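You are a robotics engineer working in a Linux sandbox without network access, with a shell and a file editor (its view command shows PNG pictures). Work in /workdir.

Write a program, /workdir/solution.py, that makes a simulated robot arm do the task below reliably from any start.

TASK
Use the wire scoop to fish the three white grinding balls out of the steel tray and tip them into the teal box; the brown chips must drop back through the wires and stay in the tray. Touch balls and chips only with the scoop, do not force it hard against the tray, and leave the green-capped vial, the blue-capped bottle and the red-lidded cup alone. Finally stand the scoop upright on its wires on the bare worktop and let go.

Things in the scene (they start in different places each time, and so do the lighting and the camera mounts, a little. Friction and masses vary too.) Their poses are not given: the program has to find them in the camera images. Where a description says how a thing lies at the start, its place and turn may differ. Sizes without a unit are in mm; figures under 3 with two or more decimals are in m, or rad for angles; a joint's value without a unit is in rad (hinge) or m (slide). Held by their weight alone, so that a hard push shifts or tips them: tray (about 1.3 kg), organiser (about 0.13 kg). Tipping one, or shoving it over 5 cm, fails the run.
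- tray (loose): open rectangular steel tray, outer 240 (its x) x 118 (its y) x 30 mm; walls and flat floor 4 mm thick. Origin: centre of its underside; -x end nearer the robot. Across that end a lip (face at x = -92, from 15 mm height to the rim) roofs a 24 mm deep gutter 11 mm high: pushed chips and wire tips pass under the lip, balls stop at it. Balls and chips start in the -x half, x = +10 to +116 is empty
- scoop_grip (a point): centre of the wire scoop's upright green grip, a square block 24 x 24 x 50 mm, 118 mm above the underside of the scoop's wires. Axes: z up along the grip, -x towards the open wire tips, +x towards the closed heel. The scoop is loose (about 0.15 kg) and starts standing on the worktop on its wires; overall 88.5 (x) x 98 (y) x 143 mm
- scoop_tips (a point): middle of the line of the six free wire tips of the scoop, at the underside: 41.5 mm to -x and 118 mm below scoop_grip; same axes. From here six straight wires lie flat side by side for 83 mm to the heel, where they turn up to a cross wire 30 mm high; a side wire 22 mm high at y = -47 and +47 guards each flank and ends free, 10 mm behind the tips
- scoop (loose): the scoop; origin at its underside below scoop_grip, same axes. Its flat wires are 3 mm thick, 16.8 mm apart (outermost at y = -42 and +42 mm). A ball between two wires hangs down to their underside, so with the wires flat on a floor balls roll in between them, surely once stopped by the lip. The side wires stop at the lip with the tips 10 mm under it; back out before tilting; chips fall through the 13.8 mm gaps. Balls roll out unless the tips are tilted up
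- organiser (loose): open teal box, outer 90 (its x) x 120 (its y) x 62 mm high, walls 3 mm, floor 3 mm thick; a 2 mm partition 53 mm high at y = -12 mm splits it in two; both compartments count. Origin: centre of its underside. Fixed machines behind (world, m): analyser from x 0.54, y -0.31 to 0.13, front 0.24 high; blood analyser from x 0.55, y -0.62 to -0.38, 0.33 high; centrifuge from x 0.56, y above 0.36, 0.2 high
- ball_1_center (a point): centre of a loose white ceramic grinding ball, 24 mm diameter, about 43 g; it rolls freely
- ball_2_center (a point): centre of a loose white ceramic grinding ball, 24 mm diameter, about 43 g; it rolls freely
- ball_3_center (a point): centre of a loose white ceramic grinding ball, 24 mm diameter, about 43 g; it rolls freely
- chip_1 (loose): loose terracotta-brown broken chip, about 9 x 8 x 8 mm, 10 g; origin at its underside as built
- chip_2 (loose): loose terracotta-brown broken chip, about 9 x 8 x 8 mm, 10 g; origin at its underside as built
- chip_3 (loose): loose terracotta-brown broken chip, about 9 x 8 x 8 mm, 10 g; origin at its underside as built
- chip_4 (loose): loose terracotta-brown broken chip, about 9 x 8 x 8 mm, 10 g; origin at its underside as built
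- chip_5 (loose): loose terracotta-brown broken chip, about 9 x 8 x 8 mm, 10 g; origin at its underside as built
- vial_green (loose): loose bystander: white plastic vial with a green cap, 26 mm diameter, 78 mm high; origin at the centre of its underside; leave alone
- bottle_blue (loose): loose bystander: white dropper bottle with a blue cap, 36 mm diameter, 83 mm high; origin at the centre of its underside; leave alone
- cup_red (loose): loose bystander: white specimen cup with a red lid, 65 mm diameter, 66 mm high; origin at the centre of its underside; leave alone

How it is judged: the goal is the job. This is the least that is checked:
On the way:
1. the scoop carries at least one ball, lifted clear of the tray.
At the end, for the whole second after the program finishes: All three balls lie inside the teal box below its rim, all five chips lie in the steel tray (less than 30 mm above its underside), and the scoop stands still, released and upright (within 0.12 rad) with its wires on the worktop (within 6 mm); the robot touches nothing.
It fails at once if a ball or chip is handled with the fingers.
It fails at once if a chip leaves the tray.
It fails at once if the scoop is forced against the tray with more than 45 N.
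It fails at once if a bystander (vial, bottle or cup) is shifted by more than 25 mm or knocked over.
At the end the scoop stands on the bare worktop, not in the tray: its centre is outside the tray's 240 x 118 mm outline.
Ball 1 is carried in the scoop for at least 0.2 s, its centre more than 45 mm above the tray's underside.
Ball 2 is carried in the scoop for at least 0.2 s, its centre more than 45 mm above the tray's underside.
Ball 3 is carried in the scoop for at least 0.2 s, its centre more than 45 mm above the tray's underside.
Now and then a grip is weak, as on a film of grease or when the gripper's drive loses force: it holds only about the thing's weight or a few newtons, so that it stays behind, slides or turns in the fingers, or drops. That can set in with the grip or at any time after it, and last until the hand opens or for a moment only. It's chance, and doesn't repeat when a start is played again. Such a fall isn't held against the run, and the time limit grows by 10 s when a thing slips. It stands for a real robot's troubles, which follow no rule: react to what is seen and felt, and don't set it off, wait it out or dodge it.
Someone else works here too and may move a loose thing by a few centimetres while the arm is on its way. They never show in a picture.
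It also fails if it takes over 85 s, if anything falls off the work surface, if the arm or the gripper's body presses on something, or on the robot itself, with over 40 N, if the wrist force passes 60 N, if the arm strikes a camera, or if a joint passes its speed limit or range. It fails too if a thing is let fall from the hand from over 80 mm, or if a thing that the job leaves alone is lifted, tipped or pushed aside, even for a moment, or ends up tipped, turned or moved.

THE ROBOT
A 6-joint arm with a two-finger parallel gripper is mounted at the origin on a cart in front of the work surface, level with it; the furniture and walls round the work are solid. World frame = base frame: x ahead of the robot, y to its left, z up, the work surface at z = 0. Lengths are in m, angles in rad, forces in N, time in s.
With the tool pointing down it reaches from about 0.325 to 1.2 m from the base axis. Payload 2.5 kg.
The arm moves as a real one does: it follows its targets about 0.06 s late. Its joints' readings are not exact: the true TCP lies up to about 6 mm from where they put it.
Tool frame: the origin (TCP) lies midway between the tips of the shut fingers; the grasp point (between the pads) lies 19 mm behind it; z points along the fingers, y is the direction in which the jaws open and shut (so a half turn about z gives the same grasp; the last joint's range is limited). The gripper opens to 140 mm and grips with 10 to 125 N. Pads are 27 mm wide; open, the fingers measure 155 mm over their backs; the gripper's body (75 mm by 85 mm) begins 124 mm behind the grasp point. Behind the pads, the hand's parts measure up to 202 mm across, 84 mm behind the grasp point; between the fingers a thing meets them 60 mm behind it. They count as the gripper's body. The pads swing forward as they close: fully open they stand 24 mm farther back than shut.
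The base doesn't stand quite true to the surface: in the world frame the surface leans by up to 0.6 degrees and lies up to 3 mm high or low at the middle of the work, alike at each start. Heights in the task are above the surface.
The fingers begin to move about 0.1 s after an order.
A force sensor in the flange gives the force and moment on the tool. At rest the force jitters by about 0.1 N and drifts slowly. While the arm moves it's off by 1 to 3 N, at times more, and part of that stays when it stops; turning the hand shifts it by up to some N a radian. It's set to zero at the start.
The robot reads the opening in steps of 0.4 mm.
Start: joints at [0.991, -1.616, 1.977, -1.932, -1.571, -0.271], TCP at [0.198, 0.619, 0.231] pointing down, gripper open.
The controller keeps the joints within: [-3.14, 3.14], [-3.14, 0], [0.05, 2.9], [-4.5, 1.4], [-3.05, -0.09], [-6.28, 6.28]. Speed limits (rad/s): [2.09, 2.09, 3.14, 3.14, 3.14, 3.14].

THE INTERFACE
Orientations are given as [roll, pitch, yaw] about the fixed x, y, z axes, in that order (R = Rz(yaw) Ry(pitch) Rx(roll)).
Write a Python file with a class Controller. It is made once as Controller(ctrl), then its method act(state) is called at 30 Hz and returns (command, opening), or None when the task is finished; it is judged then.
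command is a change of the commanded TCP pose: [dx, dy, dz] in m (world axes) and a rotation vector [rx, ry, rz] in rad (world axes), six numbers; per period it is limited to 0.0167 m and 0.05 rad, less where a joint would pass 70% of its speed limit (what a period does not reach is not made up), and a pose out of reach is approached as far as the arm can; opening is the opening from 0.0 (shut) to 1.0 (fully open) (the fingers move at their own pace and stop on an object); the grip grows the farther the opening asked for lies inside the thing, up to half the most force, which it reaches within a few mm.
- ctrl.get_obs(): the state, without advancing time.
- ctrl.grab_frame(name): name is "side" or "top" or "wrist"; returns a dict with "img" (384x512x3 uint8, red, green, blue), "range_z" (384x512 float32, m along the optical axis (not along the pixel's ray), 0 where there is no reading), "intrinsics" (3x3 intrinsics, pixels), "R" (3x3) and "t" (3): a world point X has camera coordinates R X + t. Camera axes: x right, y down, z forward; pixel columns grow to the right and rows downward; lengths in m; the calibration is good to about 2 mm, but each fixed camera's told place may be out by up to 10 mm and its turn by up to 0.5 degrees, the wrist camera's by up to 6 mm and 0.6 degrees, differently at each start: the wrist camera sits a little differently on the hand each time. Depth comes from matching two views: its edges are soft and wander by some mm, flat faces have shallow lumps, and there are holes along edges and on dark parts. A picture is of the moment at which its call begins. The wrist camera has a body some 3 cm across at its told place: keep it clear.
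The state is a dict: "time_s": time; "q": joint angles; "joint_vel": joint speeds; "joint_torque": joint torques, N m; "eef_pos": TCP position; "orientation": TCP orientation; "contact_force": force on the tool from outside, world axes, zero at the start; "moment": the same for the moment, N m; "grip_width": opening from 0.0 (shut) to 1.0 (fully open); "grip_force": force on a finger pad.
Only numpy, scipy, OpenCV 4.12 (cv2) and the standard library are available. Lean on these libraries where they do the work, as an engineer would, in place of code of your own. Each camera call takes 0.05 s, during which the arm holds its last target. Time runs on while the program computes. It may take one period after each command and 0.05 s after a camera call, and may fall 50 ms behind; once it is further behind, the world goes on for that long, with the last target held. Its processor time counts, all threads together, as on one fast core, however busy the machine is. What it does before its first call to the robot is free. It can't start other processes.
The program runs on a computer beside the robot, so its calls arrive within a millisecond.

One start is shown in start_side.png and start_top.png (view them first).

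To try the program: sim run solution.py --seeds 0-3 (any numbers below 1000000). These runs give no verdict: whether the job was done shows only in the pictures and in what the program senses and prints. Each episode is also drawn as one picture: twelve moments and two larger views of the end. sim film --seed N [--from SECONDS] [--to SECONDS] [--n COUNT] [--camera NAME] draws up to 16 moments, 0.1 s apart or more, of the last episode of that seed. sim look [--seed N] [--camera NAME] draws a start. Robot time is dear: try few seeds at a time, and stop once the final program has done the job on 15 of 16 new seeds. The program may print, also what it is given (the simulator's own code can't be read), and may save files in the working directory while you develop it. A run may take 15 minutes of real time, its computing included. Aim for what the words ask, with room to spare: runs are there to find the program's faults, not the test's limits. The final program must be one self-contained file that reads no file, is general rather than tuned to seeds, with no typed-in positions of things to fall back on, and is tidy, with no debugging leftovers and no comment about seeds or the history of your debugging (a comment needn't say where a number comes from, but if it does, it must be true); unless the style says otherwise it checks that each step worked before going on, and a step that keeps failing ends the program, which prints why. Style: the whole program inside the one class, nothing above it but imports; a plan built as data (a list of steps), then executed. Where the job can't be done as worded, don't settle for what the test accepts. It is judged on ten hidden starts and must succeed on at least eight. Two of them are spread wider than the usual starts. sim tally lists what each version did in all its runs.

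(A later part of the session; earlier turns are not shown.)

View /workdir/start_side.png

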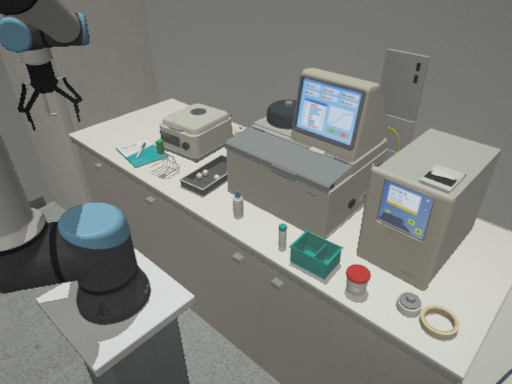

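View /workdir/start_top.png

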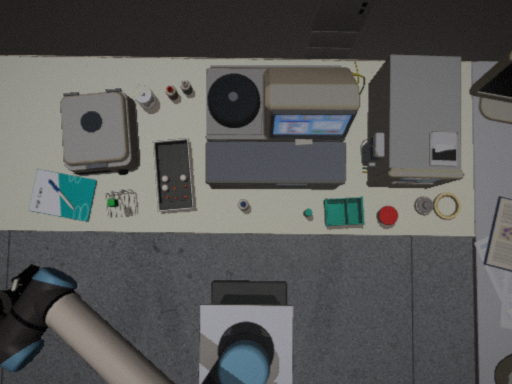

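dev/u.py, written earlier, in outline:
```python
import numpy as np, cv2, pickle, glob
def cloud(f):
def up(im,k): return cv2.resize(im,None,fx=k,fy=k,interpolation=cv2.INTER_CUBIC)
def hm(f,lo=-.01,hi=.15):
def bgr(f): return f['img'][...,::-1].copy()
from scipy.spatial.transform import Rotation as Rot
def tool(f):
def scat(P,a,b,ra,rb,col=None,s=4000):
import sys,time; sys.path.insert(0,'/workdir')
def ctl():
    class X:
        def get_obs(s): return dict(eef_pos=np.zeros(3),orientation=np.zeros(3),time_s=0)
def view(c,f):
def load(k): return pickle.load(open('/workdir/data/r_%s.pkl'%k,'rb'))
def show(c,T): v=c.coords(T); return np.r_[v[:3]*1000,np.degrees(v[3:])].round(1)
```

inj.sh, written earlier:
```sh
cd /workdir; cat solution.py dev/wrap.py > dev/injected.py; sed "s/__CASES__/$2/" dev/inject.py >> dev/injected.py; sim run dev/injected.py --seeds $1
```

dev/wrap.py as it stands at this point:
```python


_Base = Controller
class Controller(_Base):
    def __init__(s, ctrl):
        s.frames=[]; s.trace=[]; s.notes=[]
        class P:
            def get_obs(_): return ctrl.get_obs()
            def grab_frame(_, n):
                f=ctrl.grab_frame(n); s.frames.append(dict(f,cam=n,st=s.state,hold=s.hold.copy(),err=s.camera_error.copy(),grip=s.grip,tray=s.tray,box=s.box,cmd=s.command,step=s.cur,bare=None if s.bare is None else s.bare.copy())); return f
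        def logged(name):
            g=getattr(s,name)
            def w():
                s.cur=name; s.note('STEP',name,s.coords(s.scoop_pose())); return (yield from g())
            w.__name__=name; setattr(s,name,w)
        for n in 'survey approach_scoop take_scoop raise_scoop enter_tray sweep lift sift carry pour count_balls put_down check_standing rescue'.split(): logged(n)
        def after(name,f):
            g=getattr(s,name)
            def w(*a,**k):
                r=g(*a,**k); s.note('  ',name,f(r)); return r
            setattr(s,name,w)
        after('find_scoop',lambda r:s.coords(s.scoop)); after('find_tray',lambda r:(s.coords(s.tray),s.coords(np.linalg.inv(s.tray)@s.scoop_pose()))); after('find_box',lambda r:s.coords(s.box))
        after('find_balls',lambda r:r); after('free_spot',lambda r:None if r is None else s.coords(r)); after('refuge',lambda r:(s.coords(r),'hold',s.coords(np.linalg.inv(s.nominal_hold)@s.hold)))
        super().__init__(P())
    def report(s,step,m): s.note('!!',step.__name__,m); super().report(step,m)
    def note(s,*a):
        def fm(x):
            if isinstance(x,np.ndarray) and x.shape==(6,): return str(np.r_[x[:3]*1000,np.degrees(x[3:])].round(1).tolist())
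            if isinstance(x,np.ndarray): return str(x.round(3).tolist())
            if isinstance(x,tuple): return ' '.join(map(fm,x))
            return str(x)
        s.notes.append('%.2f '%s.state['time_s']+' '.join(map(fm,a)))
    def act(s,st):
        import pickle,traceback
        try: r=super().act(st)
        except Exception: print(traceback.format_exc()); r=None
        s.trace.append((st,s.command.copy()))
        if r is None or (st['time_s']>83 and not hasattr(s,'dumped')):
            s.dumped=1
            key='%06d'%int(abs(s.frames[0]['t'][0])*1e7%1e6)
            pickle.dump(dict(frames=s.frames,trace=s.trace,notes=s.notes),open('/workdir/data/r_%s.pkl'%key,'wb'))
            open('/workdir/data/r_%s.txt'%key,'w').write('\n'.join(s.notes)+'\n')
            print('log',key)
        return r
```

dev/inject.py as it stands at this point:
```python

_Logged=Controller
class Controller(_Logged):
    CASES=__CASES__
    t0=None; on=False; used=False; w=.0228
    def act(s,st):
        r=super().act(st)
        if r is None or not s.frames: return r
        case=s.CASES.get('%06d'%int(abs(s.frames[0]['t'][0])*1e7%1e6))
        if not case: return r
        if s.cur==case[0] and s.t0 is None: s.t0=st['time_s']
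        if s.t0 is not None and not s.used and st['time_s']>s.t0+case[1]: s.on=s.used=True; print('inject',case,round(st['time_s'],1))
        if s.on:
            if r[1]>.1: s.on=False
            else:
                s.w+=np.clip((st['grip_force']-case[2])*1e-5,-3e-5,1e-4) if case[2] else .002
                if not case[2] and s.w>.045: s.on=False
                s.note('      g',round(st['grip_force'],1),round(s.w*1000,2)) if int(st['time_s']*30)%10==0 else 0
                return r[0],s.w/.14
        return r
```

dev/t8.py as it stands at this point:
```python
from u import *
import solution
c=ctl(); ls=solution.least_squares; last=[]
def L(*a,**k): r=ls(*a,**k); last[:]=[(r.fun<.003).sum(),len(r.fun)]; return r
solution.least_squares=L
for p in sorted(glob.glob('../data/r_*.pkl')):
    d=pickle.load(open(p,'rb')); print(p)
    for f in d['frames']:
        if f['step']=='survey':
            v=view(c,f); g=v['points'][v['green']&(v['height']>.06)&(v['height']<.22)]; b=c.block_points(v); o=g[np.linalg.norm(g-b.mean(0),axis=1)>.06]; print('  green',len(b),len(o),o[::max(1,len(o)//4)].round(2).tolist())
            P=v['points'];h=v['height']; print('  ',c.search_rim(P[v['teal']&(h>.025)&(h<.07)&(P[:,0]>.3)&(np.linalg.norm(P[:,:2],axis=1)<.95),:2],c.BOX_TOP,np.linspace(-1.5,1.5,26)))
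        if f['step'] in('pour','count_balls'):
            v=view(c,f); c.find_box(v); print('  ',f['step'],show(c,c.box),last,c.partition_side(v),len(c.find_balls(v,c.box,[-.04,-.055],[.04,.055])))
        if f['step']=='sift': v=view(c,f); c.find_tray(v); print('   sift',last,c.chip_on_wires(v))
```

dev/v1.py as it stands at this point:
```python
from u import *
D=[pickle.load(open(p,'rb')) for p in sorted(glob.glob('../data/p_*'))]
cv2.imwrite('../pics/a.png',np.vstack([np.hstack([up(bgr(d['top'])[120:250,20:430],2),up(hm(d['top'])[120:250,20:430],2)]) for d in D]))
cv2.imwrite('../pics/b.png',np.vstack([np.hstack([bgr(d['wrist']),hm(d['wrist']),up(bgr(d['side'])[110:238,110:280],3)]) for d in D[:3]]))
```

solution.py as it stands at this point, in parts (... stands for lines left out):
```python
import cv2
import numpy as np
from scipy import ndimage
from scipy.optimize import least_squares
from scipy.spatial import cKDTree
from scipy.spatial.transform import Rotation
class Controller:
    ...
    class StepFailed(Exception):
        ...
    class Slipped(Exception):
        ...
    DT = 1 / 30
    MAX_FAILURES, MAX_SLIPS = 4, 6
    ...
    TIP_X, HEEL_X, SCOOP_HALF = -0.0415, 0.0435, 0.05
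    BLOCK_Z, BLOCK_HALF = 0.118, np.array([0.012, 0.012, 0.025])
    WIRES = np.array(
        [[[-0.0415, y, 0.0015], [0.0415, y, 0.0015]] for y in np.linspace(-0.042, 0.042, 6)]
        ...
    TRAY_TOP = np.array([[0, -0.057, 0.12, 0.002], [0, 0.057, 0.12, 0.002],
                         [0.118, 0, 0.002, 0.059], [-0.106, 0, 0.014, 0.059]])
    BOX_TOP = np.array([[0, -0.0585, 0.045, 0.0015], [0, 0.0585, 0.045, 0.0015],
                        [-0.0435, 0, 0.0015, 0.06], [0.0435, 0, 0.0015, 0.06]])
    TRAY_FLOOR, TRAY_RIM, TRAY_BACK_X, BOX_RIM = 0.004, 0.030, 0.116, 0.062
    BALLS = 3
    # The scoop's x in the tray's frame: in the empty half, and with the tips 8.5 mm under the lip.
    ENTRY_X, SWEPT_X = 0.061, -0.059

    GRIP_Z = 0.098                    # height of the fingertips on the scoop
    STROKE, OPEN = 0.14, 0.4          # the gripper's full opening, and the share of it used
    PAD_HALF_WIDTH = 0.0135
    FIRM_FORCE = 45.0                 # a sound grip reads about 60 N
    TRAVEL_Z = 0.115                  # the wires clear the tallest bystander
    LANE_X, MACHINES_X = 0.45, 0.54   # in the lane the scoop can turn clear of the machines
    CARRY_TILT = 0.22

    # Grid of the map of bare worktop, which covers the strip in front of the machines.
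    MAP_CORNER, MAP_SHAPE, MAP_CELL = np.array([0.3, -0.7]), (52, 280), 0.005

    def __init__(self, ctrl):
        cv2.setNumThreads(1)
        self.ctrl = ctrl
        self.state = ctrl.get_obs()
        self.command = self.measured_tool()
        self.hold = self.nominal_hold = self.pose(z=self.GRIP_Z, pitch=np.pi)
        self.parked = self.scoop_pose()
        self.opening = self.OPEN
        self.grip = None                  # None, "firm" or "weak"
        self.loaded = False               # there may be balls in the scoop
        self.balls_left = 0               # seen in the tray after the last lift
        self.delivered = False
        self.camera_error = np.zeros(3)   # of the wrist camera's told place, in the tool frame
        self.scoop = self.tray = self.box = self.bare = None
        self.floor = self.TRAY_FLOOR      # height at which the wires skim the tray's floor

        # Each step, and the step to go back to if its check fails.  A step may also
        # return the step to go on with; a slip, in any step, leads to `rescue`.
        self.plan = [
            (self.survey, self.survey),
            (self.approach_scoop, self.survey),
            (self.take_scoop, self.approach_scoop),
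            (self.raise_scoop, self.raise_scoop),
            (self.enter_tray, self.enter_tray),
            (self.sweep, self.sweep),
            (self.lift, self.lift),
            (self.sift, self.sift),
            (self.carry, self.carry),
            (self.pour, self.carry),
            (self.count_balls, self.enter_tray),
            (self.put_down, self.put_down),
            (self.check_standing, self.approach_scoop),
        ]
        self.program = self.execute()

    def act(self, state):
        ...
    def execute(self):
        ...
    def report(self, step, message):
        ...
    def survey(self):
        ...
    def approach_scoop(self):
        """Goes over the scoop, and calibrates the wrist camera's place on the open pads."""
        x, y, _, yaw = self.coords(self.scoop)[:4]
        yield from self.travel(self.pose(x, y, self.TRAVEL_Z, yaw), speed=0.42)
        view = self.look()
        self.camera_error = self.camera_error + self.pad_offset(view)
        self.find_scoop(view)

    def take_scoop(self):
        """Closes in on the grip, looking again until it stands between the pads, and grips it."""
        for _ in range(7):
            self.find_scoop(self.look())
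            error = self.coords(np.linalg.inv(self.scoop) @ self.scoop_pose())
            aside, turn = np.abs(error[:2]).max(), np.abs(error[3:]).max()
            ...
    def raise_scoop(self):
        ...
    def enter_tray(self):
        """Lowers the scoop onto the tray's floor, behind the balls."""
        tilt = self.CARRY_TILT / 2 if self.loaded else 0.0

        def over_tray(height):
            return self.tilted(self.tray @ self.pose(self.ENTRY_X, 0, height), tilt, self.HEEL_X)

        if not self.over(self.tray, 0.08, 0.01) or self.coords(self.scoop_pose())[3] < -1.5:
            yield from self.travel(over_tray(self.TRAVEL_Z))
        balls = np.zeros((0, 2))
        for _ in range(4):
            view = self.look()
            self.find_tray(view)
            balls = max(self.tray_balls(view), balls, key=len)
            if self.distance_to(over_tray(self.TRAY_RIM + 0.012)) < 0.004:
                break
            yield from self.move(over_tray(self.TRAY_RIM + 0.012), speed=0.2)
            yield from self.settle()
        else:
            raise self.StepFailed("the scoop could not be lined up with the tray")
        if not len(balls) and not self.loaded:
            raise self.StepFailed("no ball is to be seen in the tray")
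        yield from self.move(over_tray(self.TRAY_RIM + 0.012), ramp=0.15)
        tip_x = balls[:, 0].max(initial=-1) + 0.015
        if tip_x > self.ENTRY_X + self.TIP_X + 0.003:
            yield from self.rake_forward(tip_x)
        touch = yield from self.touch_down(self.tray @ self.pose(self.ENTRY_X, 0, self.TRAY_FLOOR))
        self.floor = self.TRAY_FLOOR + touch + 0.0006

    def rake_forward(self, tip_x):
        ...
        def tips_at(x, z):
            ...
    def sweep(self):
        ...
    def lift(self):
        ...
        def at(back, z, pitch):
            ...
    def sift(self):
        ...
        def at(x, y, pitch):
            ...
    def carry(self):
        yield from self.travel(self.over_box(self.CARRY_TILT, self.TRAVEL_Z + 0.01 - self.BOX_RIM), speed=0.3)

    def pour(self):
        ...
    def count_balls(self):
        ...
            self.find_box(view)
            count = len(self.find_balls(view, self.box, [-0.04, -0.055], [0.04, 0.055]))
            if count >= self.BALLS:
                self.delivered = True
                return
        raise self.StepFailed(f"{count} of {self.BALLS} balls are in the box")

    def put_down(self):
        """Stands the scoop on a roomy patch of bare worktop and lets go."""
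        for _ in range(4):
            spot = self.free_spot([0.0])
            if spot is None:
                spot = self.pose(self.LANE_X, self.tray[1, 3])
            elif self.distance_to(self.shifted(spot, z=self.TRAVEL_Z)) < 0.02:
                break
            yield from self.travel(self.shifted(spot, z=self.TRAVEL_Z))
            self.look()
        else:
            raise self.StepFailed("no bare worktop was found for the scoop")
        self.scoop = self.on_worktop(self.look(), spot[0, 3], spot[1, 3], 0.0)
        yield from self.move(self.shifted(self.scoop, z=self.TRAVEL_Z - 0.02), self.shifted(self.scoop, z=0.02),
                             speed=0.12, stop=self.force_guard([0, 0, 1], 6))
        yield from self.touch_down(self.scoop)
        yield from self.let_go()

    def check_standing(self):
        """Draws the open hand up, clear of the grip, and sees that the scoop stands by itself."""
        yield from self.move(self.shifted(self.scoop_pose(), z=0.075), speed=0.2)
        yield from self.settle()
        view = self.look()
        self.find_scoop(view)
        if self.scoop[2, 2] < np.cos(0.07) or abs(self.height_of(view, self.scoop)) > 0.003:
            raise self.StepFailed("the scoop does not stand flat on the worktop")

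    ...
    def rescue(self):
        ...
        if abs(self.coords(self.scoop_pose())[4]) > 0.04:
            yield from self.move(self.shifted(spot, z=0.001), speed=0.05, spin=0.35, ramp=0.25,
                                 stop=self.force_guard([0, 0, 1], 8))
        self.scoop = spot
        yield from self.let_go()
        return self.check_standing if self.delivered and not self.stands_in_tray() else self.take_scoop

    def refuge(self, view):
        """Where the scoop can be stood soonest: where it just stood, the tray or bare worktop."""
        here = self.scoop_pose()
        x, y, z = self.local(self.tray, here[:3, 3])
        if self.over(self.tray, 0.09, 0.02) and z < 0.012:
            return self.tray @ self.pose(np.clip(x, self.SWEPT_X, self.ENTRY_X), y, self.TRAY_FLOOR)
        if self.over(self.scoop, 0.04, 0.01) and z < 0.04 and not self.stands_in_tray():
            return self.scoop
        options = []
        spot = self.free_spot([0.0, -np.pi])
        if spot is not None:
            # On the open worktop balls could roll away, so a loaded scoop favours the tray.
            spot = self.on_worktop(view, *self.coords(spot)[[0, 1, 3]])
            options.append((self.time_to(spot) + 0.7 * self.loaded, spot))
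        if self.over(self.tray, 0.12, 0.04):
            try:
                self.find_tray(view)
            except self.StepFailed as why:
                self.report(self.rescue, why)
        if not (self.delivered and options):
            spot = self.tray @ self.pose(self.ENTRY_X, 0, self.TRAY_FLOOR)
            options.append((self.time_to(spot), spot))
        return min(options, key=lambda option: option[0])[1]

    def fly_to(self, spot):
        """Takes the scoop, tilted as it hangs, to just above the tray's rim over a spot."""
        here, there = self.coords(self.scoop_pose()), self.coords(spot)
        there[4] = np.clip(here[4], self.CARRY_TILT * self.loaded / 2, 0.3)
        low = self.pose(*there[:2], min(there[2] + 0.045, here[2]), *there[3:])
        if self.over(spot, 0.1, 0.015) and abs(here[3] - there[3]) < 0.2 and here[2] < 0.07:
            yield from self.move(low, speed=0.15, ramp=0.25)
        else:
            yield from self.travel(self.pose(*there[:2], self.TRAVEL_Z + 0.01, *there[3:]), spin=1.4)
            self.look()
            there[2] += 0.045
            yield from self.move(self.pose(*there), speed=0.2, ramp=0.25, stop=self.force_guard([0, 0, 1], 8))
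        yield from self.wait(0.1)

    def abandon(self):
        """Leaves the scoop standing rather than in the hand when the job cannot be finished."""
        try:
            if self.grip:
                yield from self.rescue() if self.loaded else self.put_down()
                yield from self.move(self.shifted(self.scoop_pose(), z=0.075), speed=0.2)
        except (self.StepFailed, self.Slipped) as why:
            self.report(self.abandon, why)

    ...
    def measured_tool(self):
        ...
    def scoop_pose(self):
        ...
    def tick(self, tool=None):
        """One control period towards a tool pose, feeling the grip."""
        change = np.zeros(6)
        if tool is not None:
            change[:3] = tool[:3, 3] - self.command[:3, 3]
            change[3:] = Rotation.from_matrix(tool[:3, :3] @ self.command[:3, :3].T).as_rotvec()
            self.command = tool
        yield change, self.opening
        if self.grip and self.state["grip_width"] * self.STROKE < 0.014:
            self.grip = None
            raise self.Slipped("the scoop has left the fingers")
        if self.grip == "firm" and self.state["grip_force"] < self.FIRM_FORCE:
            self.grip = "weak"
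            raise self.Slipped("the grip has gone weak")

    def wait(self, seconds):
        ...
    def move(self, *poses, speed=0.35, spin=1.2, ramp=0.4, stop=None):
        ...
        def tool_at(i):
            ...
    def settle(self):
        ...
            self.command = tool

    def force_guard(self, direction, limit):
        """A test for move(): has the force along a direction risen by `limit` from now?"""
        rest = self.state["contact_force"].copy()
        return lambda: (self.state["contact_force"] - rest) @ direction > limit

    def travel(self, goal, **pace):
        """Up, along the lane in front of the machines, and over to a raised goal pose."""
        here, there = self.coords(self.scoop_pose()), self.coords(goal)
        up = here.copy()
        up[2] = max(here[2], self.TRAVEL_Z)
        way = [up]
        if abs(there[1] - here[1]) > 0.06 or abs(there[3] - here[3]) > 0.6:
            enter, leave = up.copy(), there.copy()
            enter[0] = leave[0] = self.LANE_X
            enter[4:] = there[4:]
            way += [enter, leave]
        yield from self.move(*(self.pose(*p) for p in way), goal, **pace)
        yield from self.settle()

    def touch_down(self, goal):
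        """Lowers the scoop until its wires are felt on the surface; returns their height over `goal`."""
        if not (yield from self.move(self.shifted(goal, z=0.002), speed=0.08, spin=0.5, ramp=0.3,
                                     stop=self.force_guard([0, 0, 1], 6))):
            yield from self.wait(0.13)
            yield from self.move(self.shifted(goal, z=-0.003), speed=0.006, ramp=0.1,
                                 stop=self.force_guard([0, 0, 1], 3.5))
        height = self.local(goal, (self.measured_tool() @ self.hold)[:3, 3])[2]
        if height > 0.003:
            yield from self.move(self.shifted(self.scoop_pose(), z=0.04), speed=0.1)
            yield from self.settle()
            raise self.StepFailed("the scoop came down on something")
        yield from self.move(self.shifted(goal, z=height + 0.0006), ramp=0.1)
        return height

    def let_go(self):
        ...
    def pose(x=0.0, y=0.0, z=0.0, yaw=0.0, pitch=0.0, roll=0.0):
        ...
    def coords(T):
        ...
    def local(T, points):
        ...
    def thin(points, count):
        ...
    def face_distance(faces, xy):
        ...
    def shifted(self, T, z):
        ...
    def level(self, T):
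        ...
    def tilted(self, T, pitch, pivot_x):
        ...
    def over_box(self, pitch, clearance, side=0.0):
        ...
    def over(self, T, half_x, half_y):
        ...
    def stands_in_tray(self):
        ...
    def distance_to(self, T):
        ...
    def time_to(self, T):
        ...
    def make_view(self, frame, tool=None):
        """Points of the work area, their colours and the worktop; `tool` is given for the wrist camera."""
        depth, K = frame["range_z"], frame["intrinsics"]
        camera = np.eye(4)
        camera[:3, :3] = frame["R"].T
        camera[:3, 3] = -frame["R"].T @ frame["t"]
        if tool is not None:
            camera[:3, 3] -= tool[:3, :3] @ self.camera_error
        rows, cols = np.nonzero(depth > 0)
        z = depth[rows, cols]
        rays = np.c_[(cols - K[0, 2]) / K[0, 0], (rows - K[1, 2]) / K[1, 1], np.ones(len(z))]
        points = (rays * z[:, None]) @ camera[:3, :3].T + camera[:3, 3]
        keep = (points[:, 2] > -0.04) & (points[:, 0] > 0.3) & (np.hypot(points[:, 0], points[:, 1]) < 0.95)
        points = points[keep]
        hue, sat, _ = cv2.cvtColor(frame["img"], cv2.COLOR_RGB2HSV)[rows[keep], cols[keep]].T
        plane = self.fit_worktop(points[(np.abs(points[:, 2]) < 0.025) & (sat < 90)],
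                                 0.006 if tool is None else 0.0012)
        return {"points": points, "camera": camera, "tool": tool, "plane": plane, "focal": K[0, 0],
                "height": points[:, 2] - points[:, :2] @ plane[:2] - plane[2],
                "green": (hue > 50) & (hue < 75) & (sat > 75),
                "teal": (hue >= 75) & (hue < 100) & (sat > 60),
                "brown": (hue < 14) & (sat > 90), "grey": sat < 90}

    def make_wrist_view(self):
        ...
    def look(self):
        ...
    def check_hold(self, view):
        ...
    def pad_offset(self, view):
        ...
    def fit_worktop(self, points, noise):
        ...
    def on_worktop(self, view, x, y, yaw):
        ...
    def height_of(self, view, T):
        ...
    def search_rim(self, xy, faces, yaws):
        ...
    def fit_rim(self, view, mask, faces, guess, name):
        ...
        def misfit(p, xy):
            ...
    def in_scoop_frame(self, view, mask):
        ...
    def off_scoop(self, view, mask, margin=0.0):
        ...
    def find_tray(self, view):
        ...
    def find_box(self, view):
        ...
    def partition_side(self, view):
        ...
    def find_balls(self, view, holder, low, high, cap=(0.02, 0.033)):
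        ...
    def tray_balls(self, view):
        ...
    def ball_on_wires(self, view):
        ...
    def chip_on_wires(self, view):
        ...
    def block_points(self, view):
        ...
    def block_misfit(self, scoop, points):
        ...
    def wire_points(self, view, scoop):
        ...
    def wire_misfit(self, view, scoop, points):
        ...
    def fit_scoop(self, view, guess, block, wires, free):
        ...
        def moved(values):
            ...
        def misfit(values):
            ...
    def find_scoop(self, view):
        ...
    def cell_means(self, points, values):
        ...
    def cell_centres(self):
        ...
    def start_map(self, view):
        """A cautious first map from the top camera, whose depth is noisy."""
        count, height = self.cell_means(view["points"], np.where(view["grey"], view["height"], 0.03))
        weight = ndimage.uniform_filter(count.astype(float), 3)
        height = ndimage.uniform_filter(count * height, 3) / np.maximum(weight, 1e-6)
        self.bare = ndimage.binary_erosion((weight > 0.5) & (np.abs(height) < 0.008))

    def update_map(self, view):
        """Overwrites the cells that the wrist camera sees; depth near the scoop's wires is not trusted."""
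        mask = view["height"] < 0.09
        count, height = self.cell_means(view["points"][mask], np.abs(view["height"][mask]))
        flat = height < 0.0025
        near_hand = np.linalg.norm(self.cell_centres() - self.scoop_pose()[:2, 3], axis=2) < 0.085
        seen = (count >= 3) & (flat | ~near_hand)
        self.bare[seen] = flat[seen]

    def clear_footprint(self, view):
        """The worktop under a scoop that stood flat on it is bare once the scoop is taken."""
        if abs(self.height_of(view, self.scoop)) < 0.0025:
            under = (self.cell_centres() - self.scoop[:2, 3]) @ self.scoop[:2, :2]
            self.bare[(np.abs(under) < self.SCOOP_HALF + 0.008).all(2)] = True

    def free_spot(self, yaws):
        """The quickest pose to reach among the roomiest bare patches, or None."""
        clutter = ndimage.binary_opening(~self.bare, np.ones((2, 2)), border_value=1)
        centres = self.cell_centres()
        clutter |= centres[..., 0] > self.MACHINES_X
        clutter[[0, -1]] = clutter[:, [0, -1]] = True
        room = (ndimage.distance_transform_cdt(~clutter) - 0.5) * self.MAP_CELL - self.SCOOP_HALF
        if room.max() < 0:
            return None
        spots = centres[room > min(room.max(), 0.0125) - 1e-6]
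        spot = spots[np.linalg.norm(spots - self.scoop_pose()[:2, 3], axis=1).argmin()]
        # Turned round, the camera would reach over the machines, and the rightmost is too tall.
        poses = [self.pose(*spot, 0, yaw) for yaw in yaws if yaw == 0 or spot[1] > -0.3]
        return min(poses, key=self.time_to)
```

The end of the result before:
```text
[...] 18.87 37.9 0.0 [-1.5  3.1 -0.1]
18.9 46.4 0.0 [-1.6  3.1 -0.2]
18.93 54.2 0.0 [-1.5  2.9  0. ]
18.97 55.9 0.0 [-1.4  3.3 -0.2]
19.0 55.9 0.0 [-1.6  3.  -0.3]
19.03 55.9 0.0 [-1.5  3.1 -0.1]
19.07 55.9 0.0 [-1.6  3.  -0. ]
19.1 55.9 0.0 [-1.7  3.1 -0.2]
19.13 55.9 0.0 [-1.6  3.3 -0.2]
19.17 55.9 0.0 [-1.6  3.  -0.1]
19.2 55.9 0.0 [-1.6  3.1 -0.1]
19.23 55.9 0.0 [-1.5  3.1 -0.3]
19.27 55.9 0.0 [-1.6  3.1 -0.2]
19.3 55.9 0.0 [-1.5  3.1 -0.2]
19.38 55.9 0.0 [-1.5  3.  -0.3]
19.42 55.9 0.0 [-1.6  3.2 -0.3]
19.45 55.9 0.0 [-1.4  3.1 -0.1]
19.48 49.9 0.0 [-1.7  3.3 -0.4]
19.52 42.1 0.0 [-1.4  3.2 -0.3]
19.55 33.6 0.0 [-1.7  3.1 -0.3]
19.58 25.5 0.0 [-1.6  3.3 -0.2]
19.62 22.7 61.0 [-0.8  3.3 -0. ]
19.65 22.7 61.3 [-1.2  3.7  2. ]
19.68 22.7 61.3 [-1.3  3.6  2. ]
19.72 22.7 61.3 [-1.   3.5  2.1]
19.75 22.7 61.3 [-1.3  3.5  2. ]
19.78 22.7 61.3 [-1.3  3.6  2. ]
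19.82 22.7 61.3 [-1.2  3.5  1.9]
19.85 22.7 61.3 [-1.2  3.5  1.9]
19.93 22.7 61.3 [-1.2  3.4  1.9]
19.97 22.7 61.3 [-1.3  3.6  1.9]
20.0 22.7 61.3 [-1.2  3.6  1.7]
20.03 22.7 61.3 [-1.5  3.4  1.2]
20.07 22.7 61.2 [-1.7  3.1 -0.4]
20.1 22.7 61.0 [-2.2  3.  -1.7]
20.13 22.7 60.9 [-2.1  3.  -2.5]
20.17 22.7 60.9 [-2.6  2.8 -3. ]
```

```bash
cd /workdir; sim film --seed 0 --from 7.7 --to 9.2 --n 16 --camera wrist
```

View /workdir/pics/part_4_0.png

```text
picture: /workdir/pics/part_4_0.png
```

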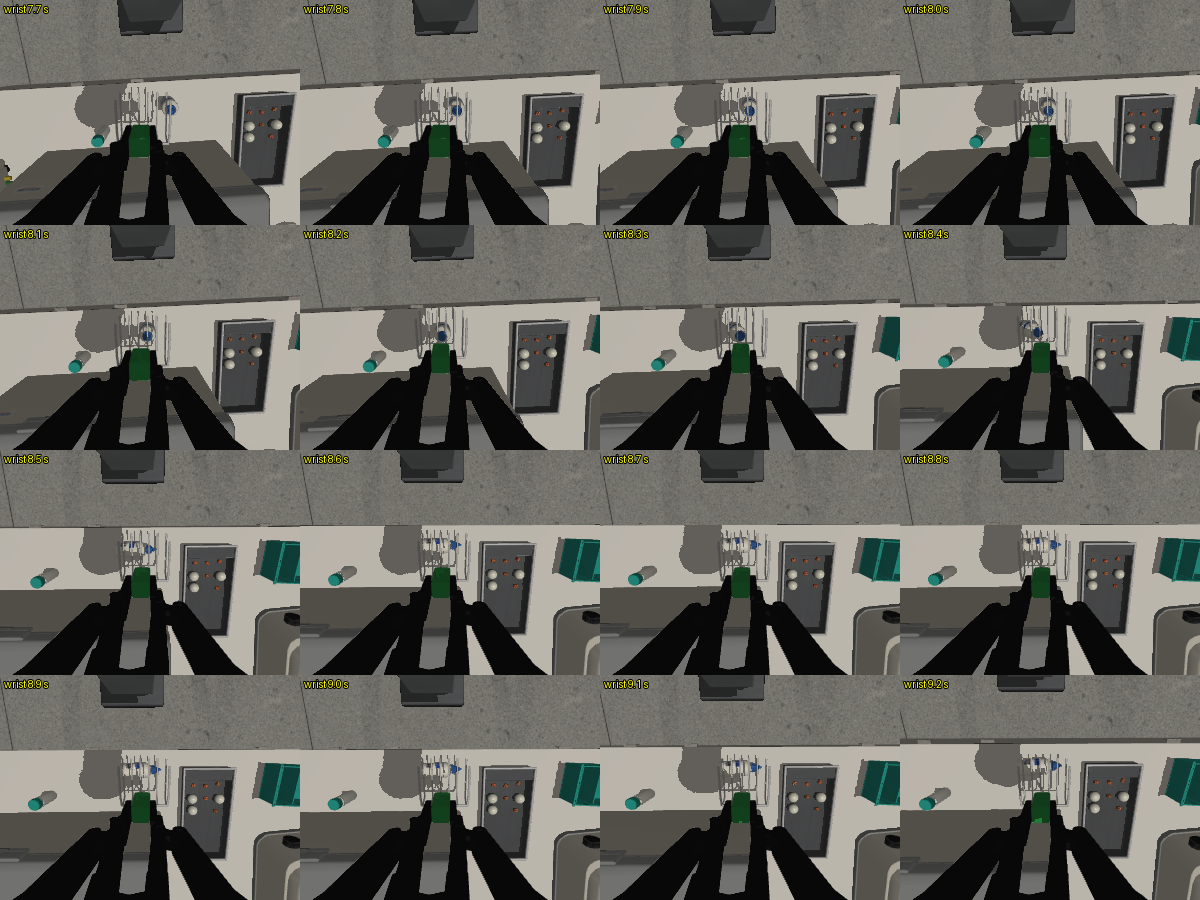

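```bash
cd /workdir; python3 - <<'E'
s=open('solution.py').read()
def rep(a,b):
    global s
    assert s.count(a)==1,a
    s=s.replace(a,b)
def between(a,b,new):
    global s
    i=s.index(a); j=s.index(b,i); s=s[:i]+new+s[j:]
rep("TRAVEL_Z = 0.115                  # the wires clear the tallest bystander","TRAVEL_Z = 0.135                  # clears the bystanders even if the scoop slides in the fingers")
rep("self.over_box(self.CARRY_TILT, self.TRAVEL_Z + 0.01 - self.BOX_RIM)","self.over_box(self.CARRY_TILT, self.TRAVEL_Z - self.BOX_RIM)")
between("    def put_down(self)","    def check_standing",'''    def put_down(self):
        """Stands the scoop on a roomy patch of bare worktop, checked from above, and lets go."""
        spot = self.free_spot([0.0], 0.0175)
        for _ in range(4):
            target = self.pose(self.LANE_X, self.tray[1, 3]) if spot is None else spot
            yield from self.travel(self.shifted(target, z=self.TRAVEL_Z))
            view = self.look()
            spot = self.free_spot([0.0], 0.0125)
            if spot is not None and self.over(spot, 0.015, 0.015):
                break
        else:
            raise self.StepFailed("no bare worktop was found for the scoop")
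        self.scoop = self.on_worktop(view, spot[0, 3], spot[1, 3], 0.0)
        way = [self.shifted(self.scoop, z=height) for height in (0.11, 0.02)]
        if (yield from self.move(*way, speed=0.12, stop=self.force_guard([0, 0, 1], 6))):
            raise self.StepFailed("the scoop came down on something")
        yield from self.touch_down(self.scoop)
        yield from self.let_go()

''')
between("        view = self.look()\n        spot = self.refuge(view)\n        if self.distance_to","    def refuge(",'''        spot = self.refuge(self.look())
        if self.distance_to(spot) > 0.006:
            yield from self.fly_to(spot)
            spot = self.refuge(self.look())
            yield from self.move(self.hanging_over(spot, 0.001), speed=0.1, ramp=0.25,
                                 stop=self.force_guard([0, 0, 1], 6))
            yield from self.wait(0.1)
            self.look()
        # Rolls the scoop towards flat about its lower end, as far as the hand may lean.
        pitch = self.coords(self.scoop_pose())[4]
        lean = self.coords(self.command @ self.nominal_hold)[4]
        if abs(pitch) > 0.04:
            rest = pitch - np.clip(pitch, lean - 0.15, lean + 0.15)
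            yield from self.move(self.hanging_over(spot, 0.001, rest), speed=0.05, spin=0.35, ramp=0.25,
                                 stop=self.force_guard([0, 0, 1], 8))
        self.scoop = spot
        yield from self.let_go()
        return self.check_standing if self.delivered and not self.stands_in_tray() else self.take_scoop

''')
rep("spot = self.free_spot([0.0, -np.pi])","spot = self.free_spot([0.0, -np.pi / 2, -np.pi], 0.0125)")
between("    def fly_to(","    def abandon",'''    def hanging_over(self, spot, height, pitch=None):
        """The scoop, by default tilted as it hangs now, with its lower end at a height over a spot."""
        if pitch is None:
            pitch = self.coords(self.scoop_pose())[4]
        return self.shifted(self.tilted(spot, pitch, self.HEEL_X if pitch > 0 else self.TIP_X), z=height)

    def fly_to(self, spot):
        """Takes the slipping scoop, without a pause, to just above rim height over a spot."""
        here = self.coords(self.scoop_pose())
        pitch = max(here[4], self.CARRY_TILT * self.loaded / 2)
        turn = abs(here[3] - self.coords(spot)[3])
        if self.over(spot, 0.12, 0.015) and turn < 0.2 and here[2] < 0.07:
            height = np.clip(here[2] - spot[2, 3], 0.012, 0.04)
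            yield from self.move(self.hanging_over(spot, height, pitch), speed=0.15, ramp=0.25)
        else:
            way = self.route(self.hanging_over(spot, self.TRAVEL_Z, pitch))
            yield from self.move(*way, speed=0.4, spin=1.4, ramp=0.3)
            self.look()
            yield from self.move(self.hanging_over(spot, 0.04), speed=0.25, ramp=0.25,
                                 stop=self.force_guard([0, 0, 1], 8))
        yield from self.wait(0.07)

''')
between("    def travel(","    def touch_down",'''    def route(self, goal):
        """Up, along the lane in front of the machines, and over to a raised goal pose."""
        here, there = self.coords(self.scoop_pose()), self.coords(goal)
        up = here.copy()
        up[2] = max(here[2], self.TRAVEL_Z)
        way = [up]
        if abs(there[1] - here[1]) > 0.06 or abs(there[3] - here[3]) > 0.6:
            enter, leave = up.copy(), there.copy()
            enter[0] = leave[0] = self.LANE_X
            enter[4:] = there[4:]
            way += [enter, leave]
        return [self.pose(*point) for point in way] + [goal]

    def travel(self, goal, speed=0.35):
        yield from self.move(*self.route(goal), speed=speed)
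        yield from self.settle()

''')
rep('''        rows, cols = np.nonzero(depth > 0)
''','''        rows, cols = np.nonzero(depth > 0)
        step = cv2.morphologyEx(depth, cv2.MORPH_GRADIENT, np.ones((5, 5), np.uint8))[rows, cols]
''')
rep('''                "height": points''','''                "smooth": step[keep] < 0.03,
                "height": points''')
between("    def update_map(","    def clear_footprint",'''    def update_map(self, view):
        """Overwrites the cells that the wrist camera sees, leaving out blurred depth edges."""
        mask = view["smooth"] & (view["height"] < 0.09)
        if self.grip:
            mask = self.off_scoop(view, mask, 0.003)
        count, height = self.cell_means(view["points"][mask], np.abs(view["height"][mask]))
        self.bare[count >= 2] = height[count >= 2] < 0.0025

''')
rep('''    def free_spot(self, yaws):
        """The quickest pose to reach among the roomiest bare patches, or None."""''','''    def free_spot(self, yaws, margin):
        """The nearest pose with `margin` of bare worktop round the scoop, or the roomiest, or None."""''')
rep("min(room.max(), 0.0125)","min(room.max(), margin)")
rep('''        # Turned round, the camera would reach over the machines, and the rightmost is too tall.
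        poses = [self.pose(*spot, 0, yaw) for yaw in yaws if yaw == 0 or spot[1] > -0.3]
''','''        # A turned hand reaches farther towards the machines, of which the rightmost is the tallest.
        may_turn = spot[0] < self.LANE_X + 0.025 and spot[1] > -0.3
        poses = [self.pose(*spot, 0, yaw) for yaw in yaws if yaw == 0 or may_turn]
''')
rep('''        if self.grip and self.state["grip_width"] * self.STROKE < 0.014:
''','''        self.empty_ticks = self.empty_ticks + 1 if self.state["grip_force"] < 0.05 else 0
        if self.grip and (self.state["grip_width"] * self.STROKE < 0.014 or self.empty_ticks > 6):
''')
rep('''        self.loaded = False  ''','''        self.empty_ticks = 0              # periods since the pads last felt anything
        self.loaded = False  ''')
open('solution.py','w').write(s)
w=open('dev/wrap.py').read()
w=w.replace("""            s.dumped=1
""","""            s.dumped=1
            b=s.caps(); print('bystander shift mm',[None if p is None or q is None else round(float(np.linalg.norm(p-q))*1000) for p,q in zip(s.caps0,b)])
""").replace("""        try: r=super()""","""        if not hasattr(s,'caps0'): s.caps0=s.caps()
        try: r=super()""").replace("        super().__init__(P())","""        s.raw=ctrl
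        super().__init__(P())
    def caps(s):
        f=s.raw.grab_frame('side'); z=f['range_z']; K=f['intrinsics']; v,u=np.indices(z.shape)
        P=(np.stack([(u-K[0,2])/K[0,0]*z,(v-K[1,2])/K[1,1]*z,z],-1)-f['t'])@f['R']; H,S,V=np.moveaxis(cv2.cvtColor(f['img'],cv2.COLOR_RGB2HSV),-1,0)
        ok=(z>0)&(P[...,0]>.39)&(P[...,0]<.56)&(abs(P[...,1])<.65)&(P[...,2]>.055)&(P[...,2]<.095)&(S>110)
        box=s.__dict__.setdefault('boxpx',None)
        out=[]
        for m in ((H>100)&(H<125),(H>75)&(H<100)&(P[...,2]>.07),(H<8)|(H>170)):
            m=m&ok; out.append(np.median(P[m],0) if m.sum()>4 else None)
        return out""")
open('dev/wrap.py','w').write(w)
i=open('dev/inject.py').read()
i=i.replace("s.w+=np.clip((st['grip_force']-case[2])*1e-5,-3e-5,1e-4) if case[2] else .002","s.w=min(s.w+.0002,case[2]/1000)").replace("if not case[2] and s.w>.045: s.on=False","pass")
open('dev/inject.py','w').write(i)
E
cd dev; cat > t9.py <<'E'
from u import *
ims=[]
for p in sorted(glob.glob('../data/r_*.pkl')):
    c=ctl(); d=pickle.load(open(p,'rb')); row=[]; F=d['frames']
    for i,f in enumerate(F):
        v=view(c,f); c.grip=f['grip']
        if f['cam']=='top': c.start_map(v)
        else:
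            c.update_map(v)
            if f['step']=='take_scoop' and f['grip']: c.find_scoop(v); c.clear_footprint(v)
        if i in (7,len(F)-5,len(F)-2):
            im=cv2.cvtColor((c.bare*255).astype(np.uint8),8); sp=c.free_spot([0],.0175)
            if sp is not None: a=((sp[:2,3]-c.MAP_CORNER)/.005).astype(int); cv2.rectangle(im,(a[1]-10,a[0]-10),(a[1]+10,a[0]+10),(0,0,255))
            row.append(np.pad(im[::-1,::-1],((2,2),(2,2),(0,0)),constant_values=128))
    ims.append(np.hstack(row))
cv2.imwrite('../pics/a.png',cv2.resize(np.vstack(ims).astype(np.uint8),None,fx=2,fy=2,interpolation=0))
E
python3 t9.py
```

View /workdir/pics/a.png

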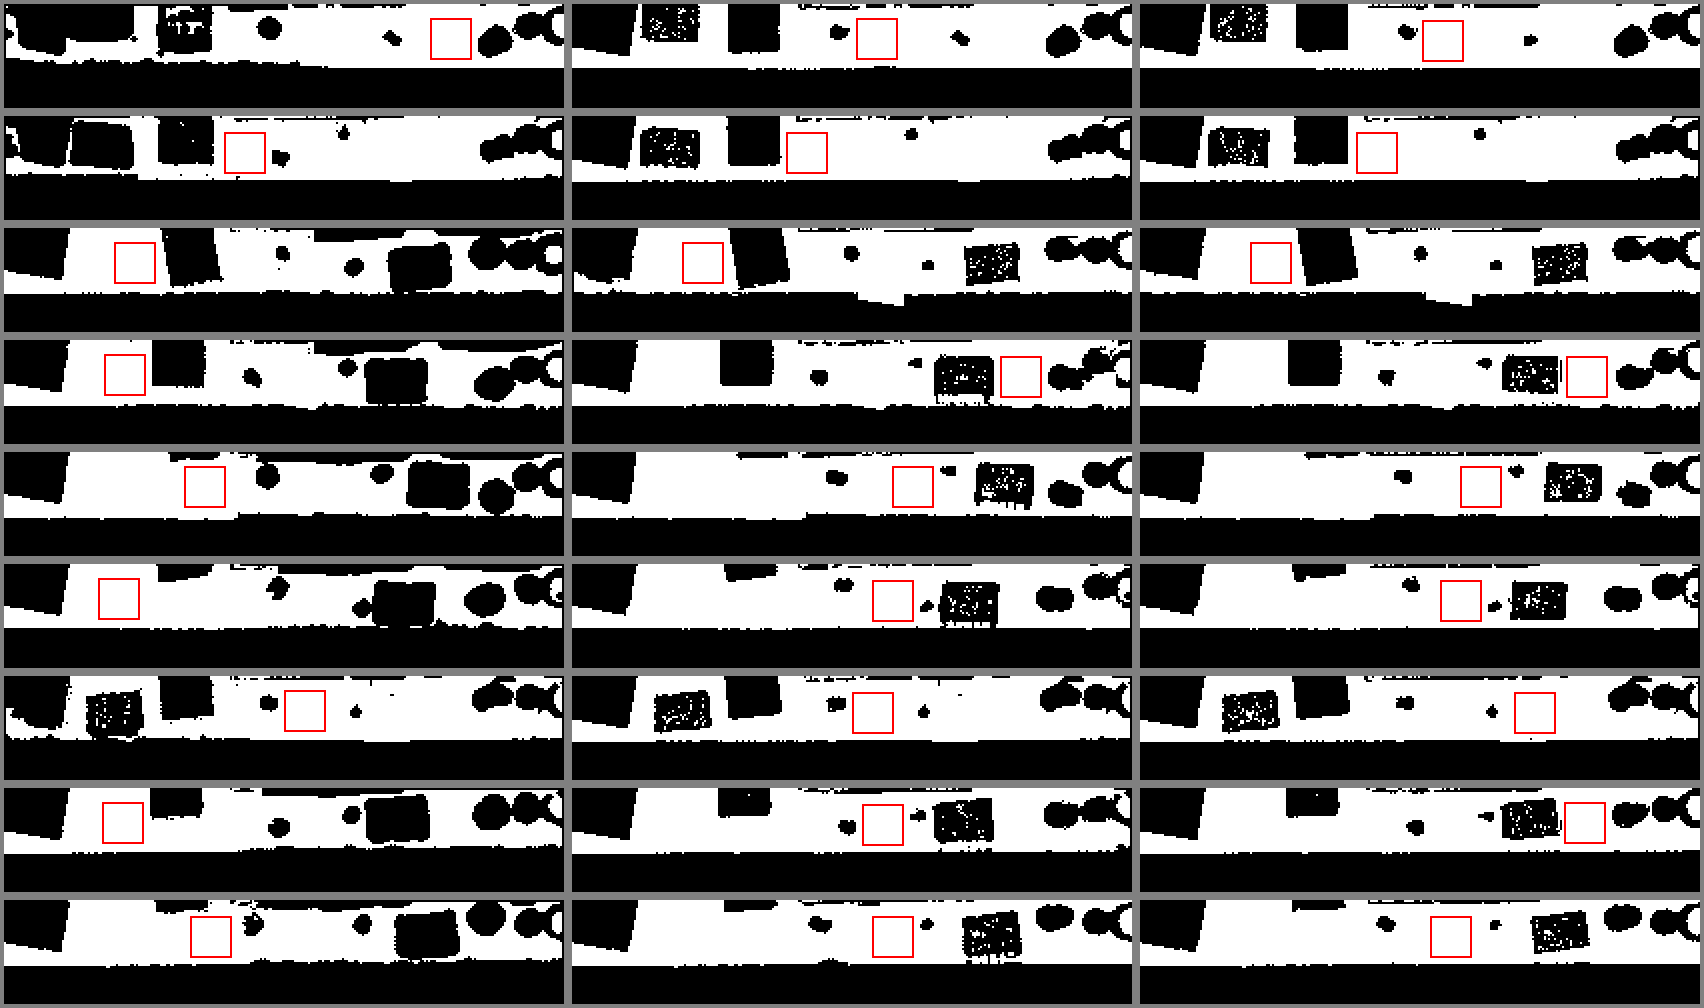

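```bash
cd /workdir; bash dev/inj.sh 0,1,4,5,6 "{'191517':('enter_tray',1.0,23.85),'197400':('carry',2.0,23.75),'204757':('pour',1.8,23.75),'232173':('put_down',1.0,23.85),'581938':('carry',0.5,23.75)}"; for k in 191517 197400 204757 232173 581938; do echo $k; grep -v '  g ' data/r_$k.txt | grep -A16 -m1 '!!'; done
```

```text
seed 0: ran (42.6 s)
  peaks (forces smoothed over 0.04 s; joint_speed as a share of its limit): {'wrist_N': 5.08, 'joint_speed': 0.59}
  printed:
    inject ('enter_tray', 1.0, 23.85) 7.7
    8.1 s, enter_tray: the grip has gone weak
    41.2 s: done
    bystander shift mm [2, None, 11]
    log 191517
seed 1: ran (43.38 s)
  peaks (forces smoothed over 0.04 s; joint_speed as a share of its limit): {'wrist_N': 5.6, 'joint_speed': 0.53}
  printed:
    7.9 s, enter_tray: the grip has gone weak
    inject ('carry', 2.0, 23.75) 21.2
    21.6 s, carry: the grip has gone weak
    42.0 s: done
    bystander shift mm [3, None, 1]
    log 197400
seed 4: ran (62.67 s)
  peaks (forces smoothed over 0.04 s; joint_speed as a share of its limit): {'wrist_N': 7.18, 'joint_speed': 0.43}
  printed:
    6.2 s, raise_scoop: the grip has gone weak
    inject ('pour', 1.8, 23.75) 29.8
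    30.2 s, pour: the grip has gone weak
    61.3 s: done
    bystander shift mm [3, None, 7]
    log 204757
seed 5: ran (35.6 s)
  peaks (forces smoothed over 0.04 s; joint_speed as a share of its limit): {'wrist_N': 5.3, 'joint_speed': 0.42}
  printed:
    inject ('put_down', 1.0, 23.85) 30.0
    30.3 s, put_down: the grip has gone weak
    34.2 s: done
    bystander shift mm [3, 1, 2]
    log 232173
seed 6: ran (50.8 s)
  peaks (forces smoothed over 0.04 s; joint_speed as a share of its limit): {'wrist_N': 6.12, 'joint_speed': 0.42}
  printed:
    5.5 s, take_scoop: the grip has gone weak
    inject ('carry', 0.5, 23.75) 20.4
    20.8 s, carry: the grip has gone weak
    49.4 s: done
    bystander shift mm [2, 3, 0]
    log 581938
seed 0 drawn, picture: /workdir/pics/film_31_0.png
seed 1 drawn, picture: /workdir/pics/film_31_1.png
seed 4 drawn, picture: /workdir/pics/film_31_4.png
seed 5 drawn, picture: /workdir/pics/film_31_5.png
seed 6 drawn, picture: /workdir/pics/film_31_6.png
5 run
191517
8.07 !! enter_tray the grip has gone weak
8.07 STEP rescue [450.0, -31.8, 135.0, -2.8, 0.0, 0.0]
8.07    free_spot [462.5, 97.5, 0.0, 0.0, 0.0, 0.0]
8.07    refuge [462.5, 97.5, 1.6, -0.0, -0.7, -0.9] hold [-0.8, 0.0, -0.3, 0.0, 0.2, 0.0]
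9.53    free_spot [462.5, 97.5, 0.0, 0.0, 0.0, 0.0]
9.53    refuge [462.5, 97.5, 2.8, 0.0, -0.7, -0.8] hold [0.5, 0.0, -0.3, -0.0, -0.4, 0.0]
10.97 STEP take_scoop [462.0, 97.5, 5.3, 0.0, -2.0, -0.8]
10.97    find_scoop [461.2, 96.0, 2.4, 1.6, -0.7, -0.8]
11.52    find_scoop [461.2, 96.6, 2.6, 0.2, -0.6, -0.8]
11.60 STEP raise_scoop [461.0, 97.5, 2.4, -0.0, -0.6, -0.8]
12.27 STEP enter_tray [461.0, 97.5, 17.4, -0.0, -0.6, -0.8]
14.18    find_tray [561.9, 242.9, 2.0, 0.4, -0.6, -0.7] [65.4, -1.9, 132.2, -0.4, 0.6, 0.7]
14.18    find_balls [[-0.042, -0.033], [-0.042, 0.034], [-0.012, -0.031]]
15.27    find_tray [561.0, 243.7, 1.9, 0.3, -0.6, -0.7] [61.9, -0.7, 42.2, 0.1, -0.0, -0.0]
15.27    find_balls [[-0.042, -0.033], [-0.042, 0.033], [-0.012, -0.031]]
16.85 STEP sweep [621.9, 244.0, 7.0, 0.3, -0.6, -0.7]
18.35    find_tray [560.5, 244.2, 2.1, 0.4, -0.6, -0.7] [0.5, -0.5, 4.3, -0.2, 0.0, -0.0]
197400
7.90 !! enter_tray the grip has gone weak
7.90 STEP rescue [588.1, 263.4, 135.0, 9.2, 0.0, 0.0]
7.90    free_spot [477.5, 367.5, 0.0, 0.0, 0.0, 0.0]
7.90    find_tray [545.5, 241.2, 0.9, 10.0, -0.6, -0.4] [45.1, 13.6, 130.6, -0.8, 1.9, 0.4]
7.90    refuge [605.5, 251.7, 5.6, 10.0, -0.6, -0.4] hold [-2.4, -0.0, -3.4, -0.0, 1.3, -0.0]
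9.07    free_spot [477.5, 367.5, 0.0, 0.0, 0.0, 0.0]
9.07    find_tray [545.1, 241.0, 0.6, 9.9, -0.6, -0.4] [62.8, -0.2, 44.8, 0.0, 0.5, 0.0]
9.07    refuge [605.2, 251.6, 5.3, 9.9, -0.6, -0.4] hold [-2.2, -0.0, -3.5, -0.0, 1.1, -0.0]
10.50 STEP take_scoop [607.2, 252.0, 10.0, 10.0, -2.0, -0.4]
10.50    find_scoop [605.4, 250.2, 5.1, 10.2, -0.6, -0.5]
11.08    find_scoop [605.4, 250.1, 5.0, 10.1, -0.6, -0.4]
11.63    find_scoop [605.3, 251.2, 5.1, 9.7, -0.6, -0.4]
11.72    find_tray [546.2, 241.4, 0.4, 10.0, -0.6, -0.4] [59.8, -1.5, 3.9, 0.3, 0.0, 0.0]
11.72 STEP sweep [605.3, 250.3, 5.0, 10.2, -0.6, -0.4]
13.22    find_tray [544.3, 240.9, 0.9, 10.1, -0.6, -0.4] [1.9, 0.2, 4.1, -0.1, 0.0, 0.0]
13.22    find_balls [[-0.075, -0.035], [-0.074, 0.032], [-0.044, -0.0]]
14.37    find_tray [544.4, 240.9, 1.2, 10.0, -0.6, -0.4] [-33.0, -1.6, 4.4, 0.1, -0.0, 0.0]
204757
6.15 !! raise_scoop the grip has gone weak
6.15 STEP rescue [482.2, 454.6, 8.3, -2.5, -0.6, -0.2]
6.15    refuge [482.4, 454.1, -6.5, -2.7, -0.6, -0.2] hold [-0.9, -0.0, -0.2, -0.0, 0.4, -0.0]
6.53    refuge [482.4, 454.1, -6.5, -2.7, -0.6, -0.2] hold [-13.4, -0.0, -2.1, -0.0, 5.7, -0.0]
8.23 STEP take_scoop [495.6, 453.5, -1.8, -2.7, -6.5, -0.2]
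8.23    find_scoop [480.3, 453.7, -6.5, -1.8, -0.6, -0.2]
9.25    find_scoop [480.2, 453.5, -6.5, -2.1, -0.6, -0.2]
10.20    find_scoop [480.0, 453.6, -6.5, -1.9, -0.6, -0.2]
10.75    find_scoop [480.1, 453.1, -6.5, -2.7, -0.6, -0.2]
10.83 STEP raise_scoop [479.9, 453.5, -6.7, -2.1, -0.5, -0.2]
11.50 STEP enter_tray [479.9, 453.5, 8.3, -2.1, -0.5, -0.2]
13.62    find_tray [569.2, 265.9, -5.9, 1.2, -0.7, -0.3] [55.6, -0.5, 140.3, -1.2, 0.7, 0.3]
13.62    find_balls [[-0.073, 0.035], [-0.071, 0.003], [-0.041, -0.032]]
14.73    find_tray [568.7, 265.7, -5.9, 1.0, -0.7, -0.3] [61.5, 0.4, 42.0, 0.2, 0.0, -0.0]
14.73    find_balls [[-0.073, 0.035], [-0.071, 0.003], [-0.041, -0.032]]
16.25 STEP sweep [629.7, 266.8, -0.3, 1.0, -0.7, -0.3]
17.75    find_tray [568.5, 266.1, -5.5, 1.5, -0.7, -0.3] [0.2, -0.4, 4.4, -0.5, -0.0, -0.0]
232173
30.33 !! put_down the grip has gone weak
30.33 STEP rescue [450.0, -295.1, 137.1, -116.1, 0.0, 0.0]
30.33    free_spot [467.5, -167.5, 0.0, -90.0, 0.0, 0.0]
30.33    refuge [467.5, -167.5, 1.8, -90.0, -0.5, 0.5] hold [-2.4, -0.0, -0.5, -0.0, 1.0, -0.0]
31.80    free_spot [467.5, -167.5, 0.0, -90.0, 0.0, 0.0]
31.80    refuge [467.5, -167.5, 1.4, -90.0, -0.4, 0.6] hold [-1.4, -0.0, -0.5, -0.0, 0.6, -0.0]
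33.23 STEP check_standing [467.5, -168.9, 3.3, -90.0, -1.5, 0.6]
34.20    find_scoop [467.3, -166.9, 1.0, -89.9, -0.4, 0.5]
581938
5.52 !! take_scoop the grip has gone weak
5.52 STEP rescue [461.6, 471.5, 2.4, -17.1, -0.5, -0.2]
5.52    refuge [461.9, 471.6, 2.7, -17.5, -0.6, -0.2] hold [-1.3, -0.1, -0.3, -0.0, 0.6, -0.0]
6.17 STEP take_scoop [461.8, 471.5, 2.7, -17.1, -0.6, -0.2]
6.17    find_scoop [461.4, 471.5, 2.5, -16.2, -0.6, -0.2]
6.72    find_scoop [461.6, 471.4, 2.6, -17.3, -0.6, -0.2]
6.80 STEP raise_scoop [461.5, 471.6, 2.4, -17.1, -0.6, -0.2]
7.47 STEP enter_tray [461.5, 471.6, 17.4, -17.1, -0.6, -0.2]
9.82    find_tray [657.5, 262.9, 4.0, 4.0, -0.7, -0.4] [60.3, -3.3, 130.3, 0.6, 0.7, 0.4]
9.82    find_balls [[-0.074, 0.03], [-0.04, -0.032], [-0.012, 0.036]]
10.90    find_tray [657.0, 263.2, 4.0, 3.9, -0.7, -0.4] [61.5, -0.3, 42.0, 0.0, 0.0, 0.0]
10.90    find_balls [[-0.073, 0.03], [-0.04, -0.032], [-0.013, 0.035]]
12.45 STEP sweep [717.8, 267.4, 9.4, 3.9, -0.7, -0.4]
13.95    find_tray [656.6, 263.3, 4.4, 4.0, -0.7, -0.4] [0.3, -0.2, 4.3, -0.1, -0.0, -0.0]
13.95    find_balls [[-0.075, 0.03], [-0.051, -0.031], [-0.037, 0.033]]
15.07    find_tray [656.2, 263.5, 4.6, 4.3, -0.7, -0.4] [-32.6, 0.7, 4.4, -0.3, -0.0, -0.0]
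15.07    find_balls [[-0.079, 0.034], [-0.077, -0.032], [-0.038, 0.034]]
```

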